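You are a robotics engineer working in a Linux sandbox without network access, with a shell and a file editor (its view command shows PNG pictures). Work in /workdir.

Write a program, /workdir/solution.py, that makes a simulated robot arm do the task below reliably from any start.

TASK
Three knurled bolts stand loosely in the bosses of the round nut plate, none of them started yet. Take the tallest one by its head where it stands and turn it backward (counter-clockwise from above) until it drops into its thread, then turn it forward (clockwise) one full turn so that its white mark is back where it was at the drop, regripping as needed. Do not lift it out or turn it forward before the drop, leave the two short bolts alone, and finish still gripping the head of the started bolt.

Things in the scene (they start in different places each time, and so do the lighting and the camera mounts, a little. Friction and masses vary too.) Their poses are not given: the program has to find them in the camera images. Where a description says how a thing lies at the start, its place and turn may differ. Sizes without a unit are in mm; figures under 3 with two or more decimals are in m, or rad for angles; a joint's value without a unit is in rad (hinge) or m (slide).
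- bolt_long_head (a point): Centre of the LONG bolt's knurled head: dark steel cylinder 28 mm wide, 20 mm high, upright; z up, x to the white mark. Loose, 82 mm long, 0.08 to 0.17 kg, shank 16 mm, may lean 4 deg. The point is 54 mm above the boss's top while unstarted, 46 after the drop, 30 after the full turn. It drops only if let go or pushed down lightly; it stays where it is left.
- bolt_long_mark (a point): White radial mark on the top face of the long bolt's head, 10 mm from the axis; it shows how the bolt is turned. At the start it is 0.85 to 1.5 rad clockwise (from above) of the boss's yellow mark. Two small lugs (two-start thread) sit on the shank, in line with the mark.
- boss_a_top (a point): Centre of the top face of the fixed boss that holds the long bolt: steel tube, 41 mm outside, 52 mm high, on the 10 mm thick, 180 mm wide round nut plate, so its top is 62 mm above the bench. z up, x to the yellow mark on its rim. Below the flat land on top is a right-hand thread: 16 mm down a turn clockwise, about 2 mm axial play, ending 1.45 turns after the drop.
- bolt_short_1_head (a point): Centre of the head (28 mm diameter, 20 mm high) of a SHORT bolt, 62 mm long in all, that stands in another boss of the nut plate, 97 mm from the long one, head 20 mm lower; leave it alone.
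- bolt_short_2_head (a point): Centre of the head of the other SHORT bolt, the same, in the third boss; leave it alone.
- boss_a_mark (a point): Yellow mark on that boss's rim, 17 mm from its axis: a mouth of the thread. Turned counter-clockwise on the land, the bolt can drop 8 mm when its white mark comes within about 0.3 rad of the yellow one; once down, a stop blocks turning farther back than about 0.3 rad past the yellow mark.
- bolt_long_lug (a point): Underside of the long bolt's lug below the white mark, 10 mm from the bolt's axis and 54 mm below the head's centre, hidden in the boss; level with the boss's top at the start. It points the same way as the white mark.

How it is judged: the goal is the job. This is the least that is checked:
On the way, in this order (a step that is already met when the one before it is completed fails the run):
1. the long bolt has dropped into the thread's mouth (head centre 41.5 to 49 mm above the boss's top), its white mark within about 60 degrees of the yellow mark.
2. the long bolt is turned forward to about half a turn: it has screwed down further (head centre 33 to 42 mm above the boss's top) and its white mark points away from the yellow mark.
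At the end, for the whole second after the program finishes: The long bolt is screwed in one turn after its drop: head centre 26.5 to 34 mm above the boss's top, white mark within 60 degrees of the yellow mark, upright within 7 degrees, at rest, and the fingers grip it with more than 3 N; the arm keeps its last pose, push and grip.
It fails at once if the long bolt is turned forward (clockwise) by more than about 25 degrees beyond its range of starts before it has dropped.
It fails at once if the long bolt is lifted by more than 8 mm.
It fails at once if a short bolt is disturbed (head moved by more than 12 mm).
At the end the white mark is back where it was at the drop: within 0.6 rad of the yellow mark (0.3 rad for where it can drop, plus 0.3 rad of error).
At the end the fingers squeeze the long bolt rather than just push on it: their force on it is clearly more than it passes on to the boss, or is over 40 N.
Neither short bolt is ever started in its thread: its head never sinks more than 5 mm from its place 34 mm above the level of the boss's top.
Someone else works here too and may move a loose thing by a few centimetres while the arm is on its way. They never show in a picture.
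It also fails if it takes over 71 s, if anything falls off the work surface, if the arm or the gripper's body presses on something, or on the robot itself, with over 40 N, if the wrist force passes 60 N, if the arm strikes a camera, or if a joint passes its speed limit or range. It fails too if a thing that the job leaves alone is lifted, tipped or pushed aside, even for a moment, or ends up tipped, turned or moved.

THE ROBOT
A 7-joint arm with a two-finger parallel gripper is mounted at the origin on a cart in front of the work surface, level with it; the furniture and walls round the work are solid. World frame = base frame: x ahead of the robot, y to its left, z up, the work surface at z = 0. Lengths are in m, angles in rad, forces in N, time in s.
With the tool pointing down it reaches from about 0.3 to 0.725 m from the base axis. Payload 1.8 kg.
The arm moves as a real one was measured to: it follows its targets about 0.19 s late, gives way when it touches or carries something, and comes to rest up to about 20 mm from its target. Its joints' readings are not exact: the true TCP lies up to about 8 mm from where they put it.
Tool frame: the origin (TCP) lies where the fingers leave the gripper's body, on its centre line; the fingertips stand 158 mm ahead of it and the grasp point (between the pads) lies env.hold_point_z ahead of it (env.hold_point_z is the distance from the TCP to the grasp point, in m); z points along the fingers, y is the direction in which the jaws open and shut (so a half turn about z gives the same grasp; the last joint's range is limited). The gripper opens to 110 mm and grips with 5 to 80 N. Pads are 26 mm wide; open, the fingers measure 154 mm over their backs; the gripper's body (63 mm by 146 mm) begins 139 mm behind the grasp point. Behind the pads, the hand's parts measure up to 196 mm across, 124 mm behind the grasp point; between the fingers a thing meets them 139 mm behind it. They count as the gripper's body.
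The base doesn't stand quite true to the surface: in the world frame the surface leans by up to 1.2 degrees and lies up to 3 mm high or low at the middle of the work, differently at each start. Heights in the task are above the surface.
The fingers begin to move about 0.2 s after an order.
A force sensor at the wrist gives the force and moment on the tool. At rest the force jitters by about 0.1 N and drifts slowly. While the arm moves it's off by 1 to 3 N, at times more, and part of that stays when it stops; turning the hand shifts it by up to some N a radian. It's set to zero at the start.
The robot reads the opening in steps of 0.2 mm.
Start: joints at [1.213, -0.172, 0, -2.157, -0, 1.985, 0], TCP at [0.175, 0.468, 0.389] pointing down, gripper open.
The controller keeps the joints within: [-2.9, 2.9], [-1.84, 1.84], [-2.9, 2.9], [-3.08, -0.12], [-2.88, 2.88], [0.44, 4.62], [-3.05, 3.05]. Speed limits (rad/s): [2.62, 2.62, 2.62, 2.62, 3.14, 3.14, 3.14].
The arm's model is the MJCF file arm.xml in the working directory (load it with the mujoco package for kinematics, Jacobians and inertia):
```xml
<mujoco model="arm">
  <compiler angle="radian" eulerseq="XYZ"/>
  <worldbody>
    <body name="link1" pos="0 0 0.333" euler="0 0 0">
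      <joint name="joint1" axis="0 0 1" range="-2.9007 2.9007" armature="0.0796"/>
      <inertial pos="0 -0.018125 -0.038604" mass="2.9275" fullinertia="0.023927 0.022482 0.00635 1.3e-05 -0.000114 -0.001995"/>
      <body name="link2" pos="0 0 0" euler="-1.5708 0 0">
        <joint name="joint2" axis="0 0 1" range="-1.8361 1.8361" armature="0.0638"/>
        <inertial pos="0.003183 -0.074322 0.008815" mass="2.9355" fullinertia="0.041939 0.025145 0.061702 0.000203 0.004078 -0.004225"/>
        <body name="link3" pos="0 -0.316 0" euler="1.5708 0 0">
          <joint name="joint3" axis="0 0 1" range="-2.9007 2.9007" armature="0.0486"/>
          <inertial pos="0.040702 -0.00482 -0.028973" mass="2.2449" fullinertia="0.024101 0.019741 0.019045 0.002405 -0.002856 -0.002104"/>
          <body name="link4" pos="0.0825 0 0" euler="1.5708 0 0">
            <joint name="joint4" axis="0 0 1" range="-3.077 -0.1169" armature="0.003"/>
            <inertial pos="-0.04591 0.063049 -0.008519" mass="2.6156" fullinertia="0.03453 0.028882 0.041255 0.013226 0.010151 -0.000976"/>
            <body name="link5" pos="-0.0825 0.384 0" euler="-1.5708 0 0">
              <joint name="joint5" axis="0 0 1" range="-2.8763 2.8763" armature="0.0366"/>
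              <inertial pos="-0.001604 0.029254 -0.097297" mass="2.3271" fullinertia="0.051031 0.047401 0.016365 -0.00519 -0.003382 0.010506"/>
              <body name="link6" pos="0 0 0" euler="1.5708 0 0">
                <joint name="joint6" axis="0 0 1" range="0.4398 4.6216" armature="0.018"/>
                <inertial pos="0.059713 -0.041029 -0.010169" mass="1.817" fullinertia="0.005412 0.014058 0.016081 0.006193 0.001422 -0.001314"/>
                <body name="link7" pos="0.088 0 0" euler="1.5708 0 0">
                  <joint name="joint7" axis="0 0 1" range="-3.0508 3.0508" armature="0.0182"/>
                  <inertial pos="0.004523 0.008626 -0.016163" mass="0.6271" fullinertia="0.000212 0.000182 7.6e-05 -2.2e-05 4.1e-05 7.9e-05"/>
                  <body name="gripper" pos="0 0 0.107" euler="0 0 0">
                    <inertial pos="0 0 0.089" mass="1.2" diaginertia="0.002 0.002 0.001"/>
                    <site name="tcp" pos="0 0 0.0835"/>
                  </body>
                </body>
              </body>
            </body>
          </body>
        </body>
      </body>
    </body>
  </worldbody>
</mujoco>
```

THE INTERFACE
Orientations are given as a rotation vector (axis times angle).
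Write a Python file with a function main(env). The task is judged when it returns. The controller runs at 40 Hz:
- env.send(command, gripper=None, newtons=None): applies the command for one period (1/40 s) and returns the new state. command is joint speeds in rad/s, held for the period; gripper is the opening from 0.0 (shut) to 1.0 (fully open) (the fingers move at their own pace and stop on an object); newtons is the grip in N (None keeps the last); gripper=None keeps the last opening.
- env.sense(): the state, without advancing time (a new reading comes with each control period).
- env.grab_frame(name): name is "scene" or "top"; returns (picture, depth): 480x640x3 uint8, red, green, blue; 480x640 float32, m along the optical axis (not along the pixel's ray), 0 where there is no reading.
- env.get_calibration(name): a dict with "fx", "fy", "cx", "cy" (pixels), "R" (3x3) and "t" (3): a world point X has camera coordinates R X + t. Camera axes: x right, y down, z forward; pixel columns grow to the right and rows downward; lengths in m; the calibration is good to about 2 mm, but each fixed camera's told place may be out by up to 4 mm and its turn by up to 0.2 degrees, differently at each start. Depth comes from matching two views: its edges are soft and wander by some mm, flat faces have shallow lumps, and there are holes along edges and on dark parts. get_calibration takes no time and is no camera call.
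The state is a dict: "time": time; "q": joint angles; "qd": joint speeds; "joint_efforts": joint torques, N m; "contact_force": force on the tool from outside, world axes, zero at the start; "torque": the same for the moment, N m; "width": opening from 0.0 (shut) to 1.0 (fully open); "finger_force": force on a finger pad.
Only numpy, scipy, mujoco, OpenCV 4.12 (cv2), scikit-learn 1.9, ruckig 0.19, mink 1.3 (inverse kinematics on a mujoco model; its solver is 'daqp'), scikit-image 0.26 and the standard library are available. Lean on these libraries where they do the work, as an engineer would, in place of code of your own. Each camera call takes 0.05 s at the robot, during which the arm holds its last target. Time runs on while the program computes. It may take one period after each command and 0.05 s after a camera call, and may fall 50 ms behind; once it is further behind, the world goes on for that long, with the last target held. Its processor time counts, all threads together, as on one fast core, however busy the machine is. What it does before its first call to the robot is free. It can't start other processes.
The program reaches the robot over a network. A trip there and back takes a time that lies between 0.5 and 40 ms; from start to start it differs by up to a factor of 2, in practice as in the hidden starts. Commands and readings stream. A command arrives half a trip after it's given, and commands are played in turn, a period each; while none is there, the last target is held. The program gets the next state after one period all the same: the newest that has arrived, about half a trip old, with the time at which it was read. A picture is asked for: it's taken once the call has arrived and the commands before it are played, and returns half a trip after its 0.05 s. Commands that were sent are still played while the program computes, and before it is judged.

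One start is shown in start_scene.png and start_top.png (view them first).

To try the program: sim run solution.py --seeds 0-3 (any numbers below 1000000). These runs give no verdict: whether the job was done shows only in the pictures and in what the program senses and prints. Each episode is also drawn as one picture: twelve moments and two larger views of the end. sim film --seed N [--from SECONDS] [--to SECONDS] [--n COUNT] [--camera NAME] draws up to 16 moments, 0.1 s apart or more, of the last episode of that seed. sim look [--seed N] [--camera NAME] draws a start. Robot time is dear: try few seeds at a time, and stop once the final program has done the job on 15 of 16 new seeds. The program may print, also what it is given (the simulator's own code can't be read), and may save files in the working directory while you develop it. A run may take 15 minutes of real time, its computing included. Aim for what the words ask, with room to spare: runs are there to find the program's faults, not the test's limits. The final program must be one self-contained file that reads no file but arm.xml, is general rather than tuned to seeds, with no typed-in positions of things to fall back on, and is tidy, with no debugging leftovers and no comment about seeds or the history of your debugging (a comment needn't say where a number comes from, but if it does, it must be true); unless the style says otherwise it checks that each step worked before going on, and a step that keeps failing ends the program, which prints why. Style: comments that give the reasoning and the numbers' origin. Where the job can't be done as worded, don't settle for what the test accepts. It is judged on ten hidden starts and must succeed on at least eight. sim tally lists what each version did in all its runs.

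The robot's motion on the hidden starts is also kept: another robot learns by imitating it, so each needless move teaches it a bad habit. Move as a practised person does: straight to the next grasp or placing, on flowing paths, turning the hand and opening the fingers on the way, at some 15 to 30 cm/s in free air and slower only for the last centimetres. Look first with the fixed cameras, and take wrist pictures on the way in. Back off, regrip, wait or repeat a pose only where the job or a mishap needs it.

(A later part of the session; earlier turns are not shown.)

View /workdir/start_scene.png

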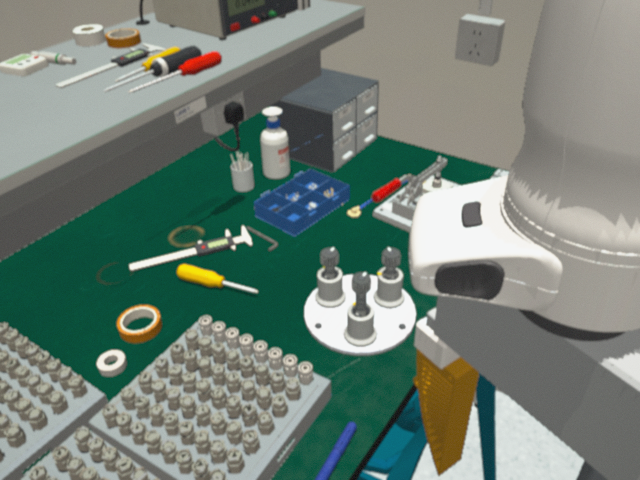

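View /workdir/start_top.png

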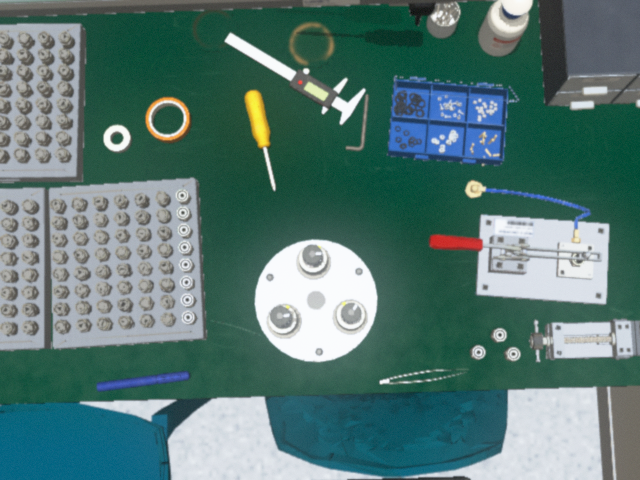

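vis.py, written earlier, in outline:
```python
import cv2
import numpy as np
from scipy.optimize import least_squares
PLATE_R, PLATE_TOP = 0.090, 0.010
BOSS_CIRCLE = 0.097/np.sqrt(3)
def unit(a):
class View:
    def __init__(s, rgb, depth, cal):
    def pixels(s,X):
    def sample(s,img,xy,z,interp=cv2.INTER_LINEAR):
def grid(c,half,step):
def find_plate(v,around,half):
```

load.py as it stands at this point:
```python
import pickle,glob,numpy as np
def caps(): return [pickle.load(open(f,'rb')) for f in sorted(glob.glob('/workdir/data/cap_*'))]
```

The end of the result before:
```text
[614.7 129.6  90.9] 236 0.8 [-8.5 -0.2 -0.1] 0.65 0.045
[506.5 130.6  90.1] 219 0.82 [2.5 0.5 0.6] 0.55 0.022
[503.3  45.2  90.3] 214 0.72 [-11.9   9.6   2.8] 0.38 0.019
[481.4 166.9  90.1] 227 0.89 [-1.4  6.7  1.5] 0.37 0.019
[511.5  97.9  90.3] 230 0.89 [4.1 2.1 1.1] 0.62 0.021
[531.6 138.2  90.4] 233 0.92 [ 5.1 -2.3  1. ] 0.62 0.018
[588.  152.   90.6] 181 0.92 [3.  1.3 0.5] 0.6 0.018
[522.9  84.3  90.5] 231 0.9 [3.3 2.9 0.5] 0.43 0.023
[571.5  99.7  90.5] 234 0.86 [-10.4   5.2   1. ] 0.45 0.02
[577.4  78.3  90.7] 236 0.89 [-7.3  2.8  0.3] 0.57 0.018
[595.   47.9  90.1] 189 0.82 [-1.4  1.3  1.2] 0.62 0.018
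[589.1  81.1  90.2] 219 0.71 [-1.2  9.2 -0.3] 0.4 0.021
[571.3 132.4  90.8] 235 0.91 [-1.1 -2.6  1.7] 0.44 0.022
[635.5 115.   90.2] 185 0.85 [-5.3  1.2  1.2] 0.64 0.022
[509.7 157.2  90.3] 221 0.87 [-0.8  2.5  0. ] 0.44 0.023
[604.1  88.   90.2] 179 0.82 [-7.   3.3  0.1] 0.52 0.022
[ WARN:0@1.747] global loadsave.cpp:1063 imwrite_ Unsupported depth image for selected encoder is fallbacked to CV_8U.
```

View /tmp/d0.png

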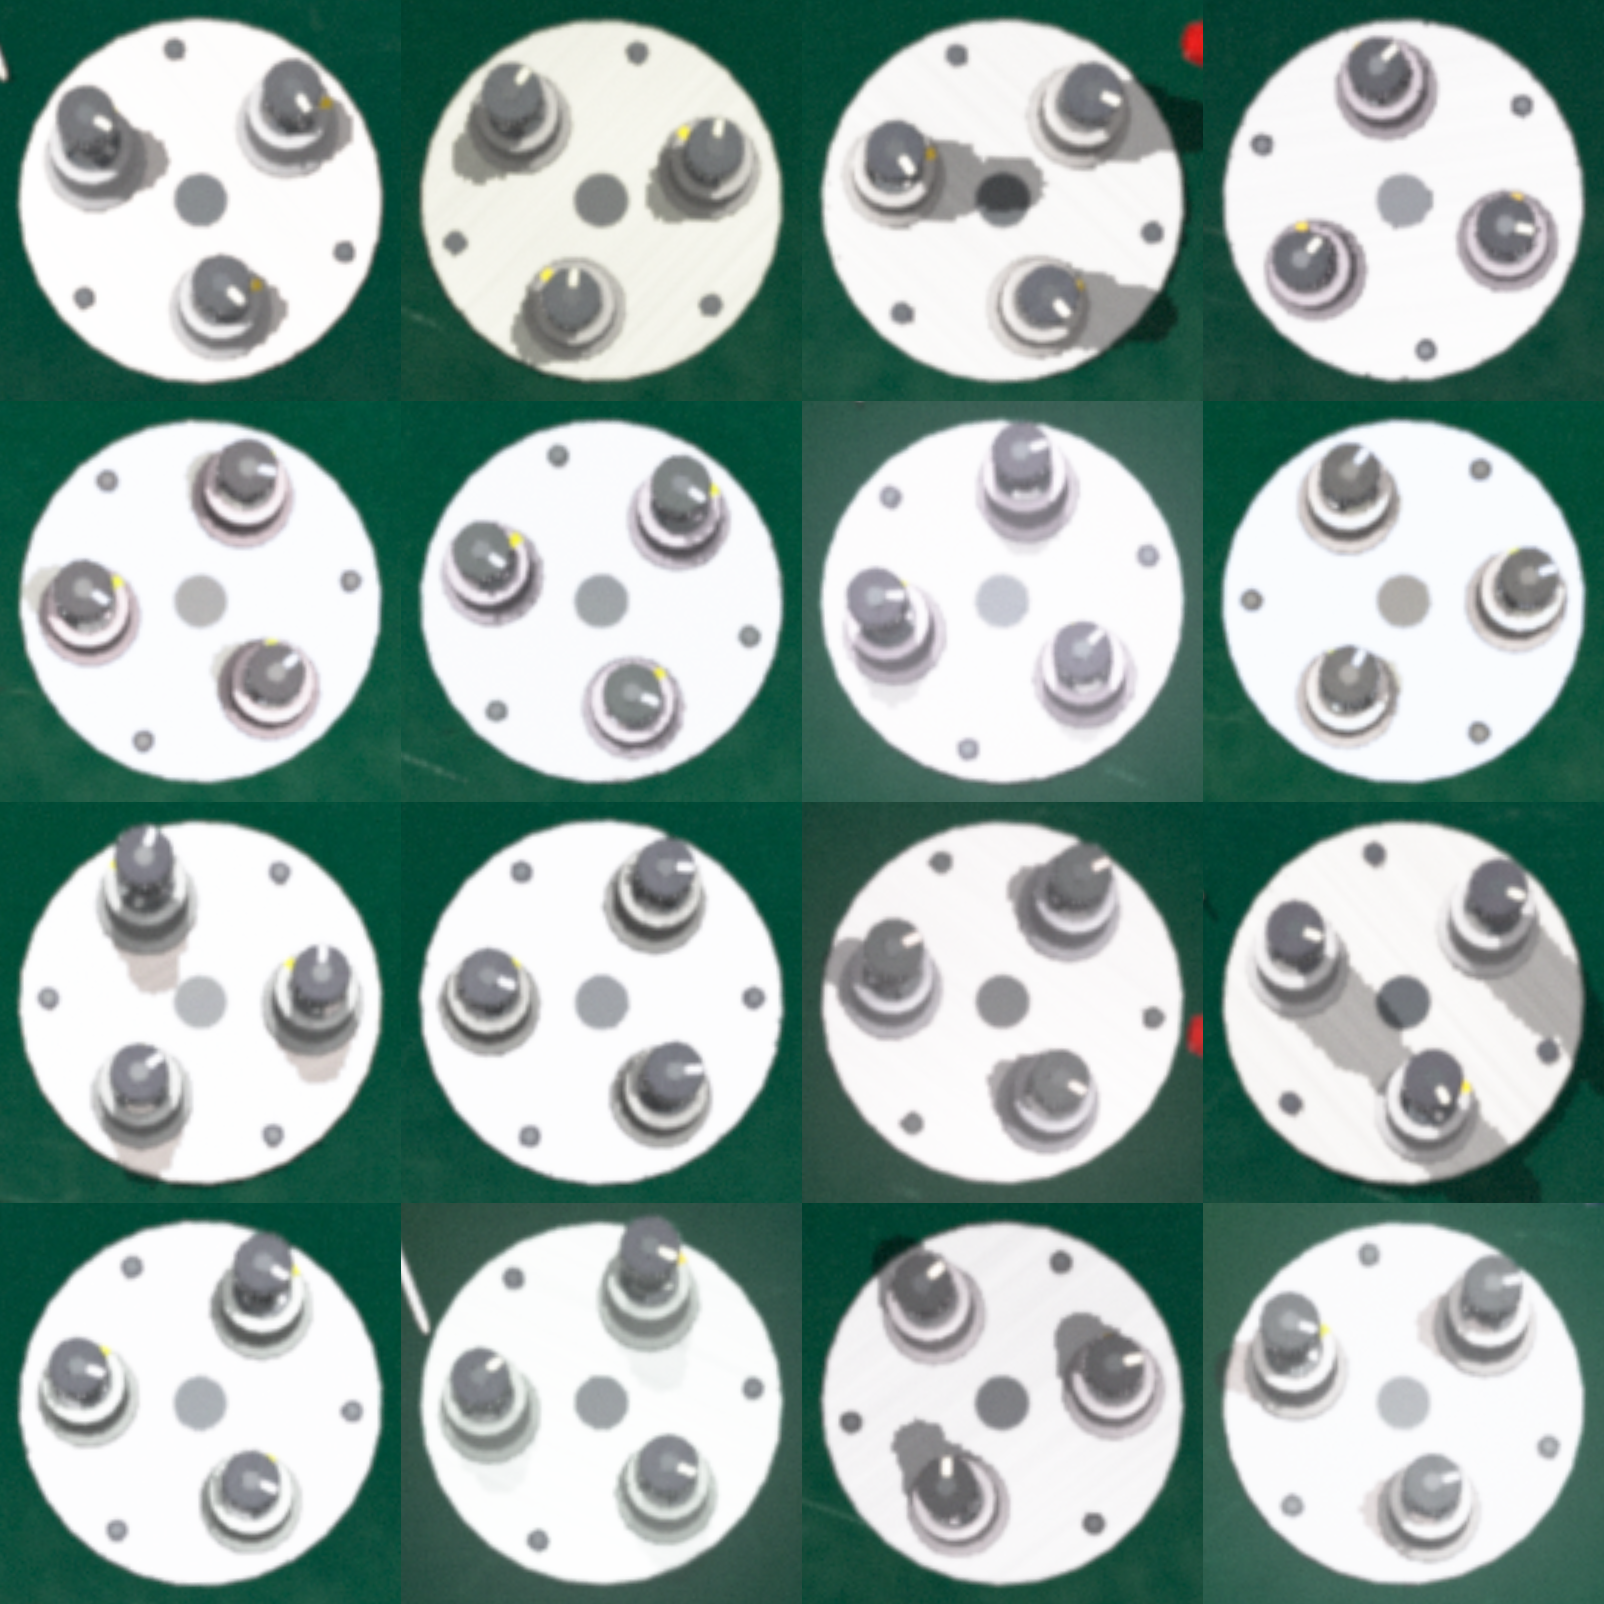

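```bash
cd /workdir; cat >> vis.py <<'E'
def plate_turn(v,c):
    ang=np.linspace(0,2*np.pi,720,endpoint=False)
    red=cv2.GaussianBlur(v.rgb[...,0],(0,0),1)
    def ring(r,da=0): return v.sample(red,(c+r*unit(ang+da))[None],PLATE_TOP)[0]
    sc=np.minimum.reduce([ring(.076,.11),ring(.076,-.11),ring(.068),ring(.084)])-ring(.076)
    sc=np.maximum(sc,0).reshape(3,-1).sum(0)
    k=sc.argmax(); w=np.arange(-8,9); ww=sc[(k+w)%240]
    return (k+(w*ww).sum()/ww.sum())*2*np.pi/720+np.pi, sc[k]
def heights(v,axes):
    out=[]
    vv,uu=np.nonzero(v.depth>0); d=v.depth[vv,uu]; c=v.cal
    P=(np.stack([(uu-c['cx'])/c['fx']*d,(vv-c['cy'])/c['fy']*d,d],-1)-c['t'])@c['R']
    for a in axes:
        z=P[np.linalg.norm(P[:,:2]-a,axis=1)<.016,2]
        out.append(np.percentile(z,85))
    return np.array(out)
def locate(T):
    p,sc=find_plate(T,np.array([.5,0]),.35); x,q=fit_rim(T,p); c=x[:2]
    a,s=plate_turn(T,c); axes=c+BOSS_CIRCLE*unit(a+np.arange(3)*2*np.pi/3)
    h=heights(T,axes)
    return c,axes,h,s
E
python -c "
from load import *
from vis import *
for c in caps():
  for k in (0,1):
    r=locate(View(*c['top'][k],c['top_cal'])); print((r[1][r[2].argmax()]*1e3).round(1),(r[2]*1e3).round(),round(r[3]),end='   ')
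  print()
"
cat > exp1_body.py <<'E'
import mujoco, pickle, time
from scipy.spatial.transform import Rotation as Ro
DT=.025
class Arm:
    def __init__(s,env):
        s.env=env; s.m=mujoco.MjModel.from_xml_path('arm.xml'); s.d=mujoco.MjData(s.m)
        s.st=env.sense(); s.q=s.st['q'].copy(); s.log=[]; s.tag=''; s.pics=[]
    def fk(s,q):
        s.d.qpos[:]=q; mujoco.mj_kinematics(s.m,s.d); mujoco.mj_comPos(s.m,s.d)
        R=s.d.site_xmat[0].reshape(3,3).copy(); p=s.d.site_xpos[0]+R[:,2]*.1389
        J=np.zeros((6,7)); mujoco.mj_jac(s.m,s.d,J[:3],J[3:],p,s.m.site_bodyid[0]); return p,R,J
    def step(s,p,yaw,g=None,n=None):
        Rd=Ro.from_euler('z',yaw).as_matrix()@np.diag([1,-1,-1.]); q=s.q.copy()
        for i in range(3):
            x,R,J=s.fk(q); e=np.r_[p-x,Ro.from_matrix(Rd@R.T).as_rotvec()]
            k=[0,1,3,4,5,6]; q[k]+=np.linalg.solve(J[:,k],e)
        s.st=s.env.send((q-s.q)/DT,g,n); s.q=q
        x,R,J=s.fk(s.st['q']); s.log.append(dict(s.st,qt=q,pt=p.copy(),yawt=yaw,p=x,R=R,tag=s.tag)); s.p,s.yaw=p,yaw
    def move(s,p,yaw,T,g=None,n=None):
        p0,y0=s.p.copy(),s.yaw; N=int(T/DT)
        for i in range(1,N+1):
            u=i/N; u=u**3*(10-15*u+6*u*u); s.step(p0+(p-p0)*u,y0+(yaw-y0)*u,g,n)
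    def pic(s):
        s.pics.append(dict(i=len(s.log),**{n:s.env.grab_frame(n) for n in('scene','top')}))
def main(env):
    A=Arm(env); cal={n:env.get_calibration(n) for n in('scene','top')}
    T=View(*env.grab_frame('top'),cal['top']); c,axes,h,_=locate(T); b=axes[h.argmax()]
    A.p,R,_=A.fk(A.q); A.yaw=np.arctan2(R[1,0],R[0,0]); print(A.p,A.yaw,b)
    y0=np.arctan2(b[1],b[0]); P=np.r_[b,.18]
    A.tag='go';A.move(P,y0+1.1,2.5,.55); A.move(P,A.yaw,1.0); A.pic()
    A.tag='spin';A.move(P,y0+2.8,2); A.move(P,A.yaw,.4);A.pic()
    for y in (1.4,0,-1.4,-2.8): A.move(P,y0+y,1.5); A.move(P,A.yaw,.4);A.pic()
    A.move(P,y0+1.1,2.5);A.move(P,A.yaw,.5)
    A.tag='steps'
    for k in range(3):
        e=np.eye(3)[k]*.012
        A.move(P+e,A.yaw,1);A.move(P-e*(k<2),A.yaw,1.5);A.move(P,A.yaw,1)
    A.pic()
    pickle.dump(dict(log=A.log,pics=A.pics,cal=cal,b=b,c=c),open('data/e1_%d.pkl'%time.time_ns(),'wb'))
E
cat vis.py exp1_body.py > exp1.py; sim run exp1.py --seeds 0-1; python -c "import matplotlib"
```

```text
[633.8 182.2] [105. 102. 122.] 325   [633.8 182.2] [107. 103. 126.] 327   
[545.2 171.1] [ 99. 111.  97.] 316   [545.2 171.1] [ 96. 111.  97.] 313   
[515. 100.] [105. 102. 123.] 321   [515. 100.] [101. 100. 119.] 320   
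[460.9 114.8] [113.  98.  96.] 284   [460.9 114.8] [114.  96.  94.] 285   
[504.  153.4] [102. 103. 124.] 221   [504.  153.4] [103. 104. 123.] 221   
[572.2  99.7] [107. 121. 100.] 275   [572.2  99.7] [105. 119. 102.] 276   
[571.5 205.5] [109. 110. 127.] 195   [571.5 205.5] [111. 110. 130.] 194   
[474.5 112.6] [103. 106. 124.] 238   [474.5 112.6] [106. 104. 125.] 237   
[620.7 126.6] [ 97. 115.  99.] 236   [620.7 126.6] [ 96. 114.  98.] 235   
[529.7  48.9] [120. 107. 103.] 281   [529.7  48.9] [124. 106. 104.] 281   
[601.2 103.5] [ 99.  94. 119.] 309   [601.2 103.5] [ 98.  93. 116.] 311   
[534.2  69.9] [118. 104.  98.] 281   [534.2  69.9] [121. 101.  99.] 282   
[618.2 101.7] [102. 119. 105.] 256   [618.1 101.7] [ 99. 119. 105.] 255   
[686.4  91.6] [ 95. 110.  94.] 294   [686.4  91.6] [ 93. 107.  94.] 295   
[458.  178.8] [101. 101. 121.] 323   [458.  178.8] [100. 100. 119.] 324   
[620.4 141.6] [ 96.  91. 108.] 204   [620.4 141.6] [ 91.  89. 113.] 204   
seed 0: ran (29.06 s)
  peaks (forces smoothed over 0.04 s; joint_speed as a share of its limit): {'wrist_N': 1.16, 'joint_speed': 0.65}
  printed:
    [0.17475953 0.46745278 0.24786534] 1.2129760964159888 [0.63378966 0.18219077]
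seed 1: ran (29.07 s)
  peaks (forces smoothed over 0.04 s; joint_speed as a share of its limit): {'wrist_N': 1.02, 'joint_speed': 0.65}
  printed:
    [0.17477167 0.46747464 0.24783263] 1.2130195814316418 [0.54518237 0.17111171]
seed 0 drawn, picture: /workdir/pics/film_18_0.png
seed 1 drawn, picture: /workdir/pics/film_18_1.png
2 run
Traceback (most recent call last):
  File "<string>", line 1, in <module>
    import matplotlib
ModuleNotFoundError: No module named 'matplotlib'
```

```bash
cd /workdir; cat > plot.py <<'E'
import cv2,numpy as np,pickle,glob
COL=[(0,0,220),(0,150,0),(220,0,0),(0,160,220),(200,0,200),(160,160,0),(0,0,0)]
def plot(t,panels,fn,W=1700,H=210,tags=None):
    ims=[]
    for name,Y in panels:
        Y=np.asarray(Y,float).reshape(len(t),-1); im=np.full((H,W,3),255,np.uint8)
        lo,hi=np.nanmin(Y),np.nanmax(Y); pad=(hi-lo)*.05+1e-9; lo-=pad;hi+=pad
        X=lambda x:(60+(x-t[0])/(t[-1]-t[0])*(W-70)); F=lambda y:(H-1-(y-lo)/(hi-lo)*(H-1))
        st=10**np.floor(np.log10((hi-lo)/3)); st*=[1,2,5,10][np.searchsorted([2.5,5,10],(hi-lo)/3/st*1.0,side='right') if (hi-lo)/3/st>2.5 else 0]
        for y in np.arange(np.ceil(lo/st)*st,hi,st):
            cv2.line(im,(60,int(F(y))),(W,int(F(y))),(170,)*3 if abs(y)<1e-9 else (225,)*3); cv2.putText(im,'%.3g'%(y if abs(y)>1e-9 else 0),(2,int(F(y))+4),0,.45,(0,0,0))
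        for x in np.arange(np.ceil(t[0]),t[-1]):
            cv2.line(im,(int(X(x)),0),(int(X(x)),H),(225,)*3); cv2.putText(im,'%d'%x,(int(X(x))+2,H-4),0,.4,(0,0,0))
        if tags is not None:
            for i in range(1,len(t)):
                if tags[i]!=tags[i-1]:
                    cv2.line(im,(int(X(t[i])),0),(int(X(t[i])),H),(120,)*3)
                    if not ims: cv2.putText(im,tags[i],(int(X(t[i]))+2,30+12*(i%3)),0,.45,(0,0,0))
        for k in range(Y.shape[1]):
            ok=np.isfinite(Y[:,k]); cv2.polylines(im,[np.c_[X(t),F(Y[:,k])][ok].astype(np.int32)],False,COL[k],1,cv2.LINE_AA)
        cv2.putText(im,name,(70,14),0,.55,(0,0,0)); im[-1]=0; ims.append(im)
    cv2.imwrite(fn,cv2.vconcat(ims))
def load(pat,k=-1):
    d=pickle.load(open(sorted(glob.glob('/workdir/data/'+pat+'*'))[k],'rb'))
    d['L']={k:np.array([r[k] for r in d['log']]) for k in d['log'][0]}
    return d
E
python -c "
from plot import *
ims=[]
for k in (0,1):
  d=load('e1',k);L=d['L'];t=L['time']
  P=np.r_[d['b'],.18]
  plot(t,[('p-P',np.clip((L['p']-P)*1e3,-25,25)),('p-pt',np.clip((L['p']-L['pt'])*1e3,-25,25)),('q-qt',np.clip(L['q']-L['qt'],-.04,.04)),('q7',np.c_[L['q'][:,6],L['qt'][:,6]]),('F',L['contact_force']),('M',L['torque']),('tilt',L['R'][:,:2,2]),('w',L['width']*110)],'/tmp/p%d.png'%k)
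  ims.append(cv2.hconcat([p['scene'][0][60:330,200:460,::-1] for p in d['pics']]))
  ims.append(cv2.hconcat([p['top'][0][90:360,180:440,::-1] for p in d['pics']]))
cv2.imwrite('/tmp/z.png',cv2.vconcat(ims))
"
```

View /tmp/p0.png

View /tmp/p1.png

View /tmp/z.png

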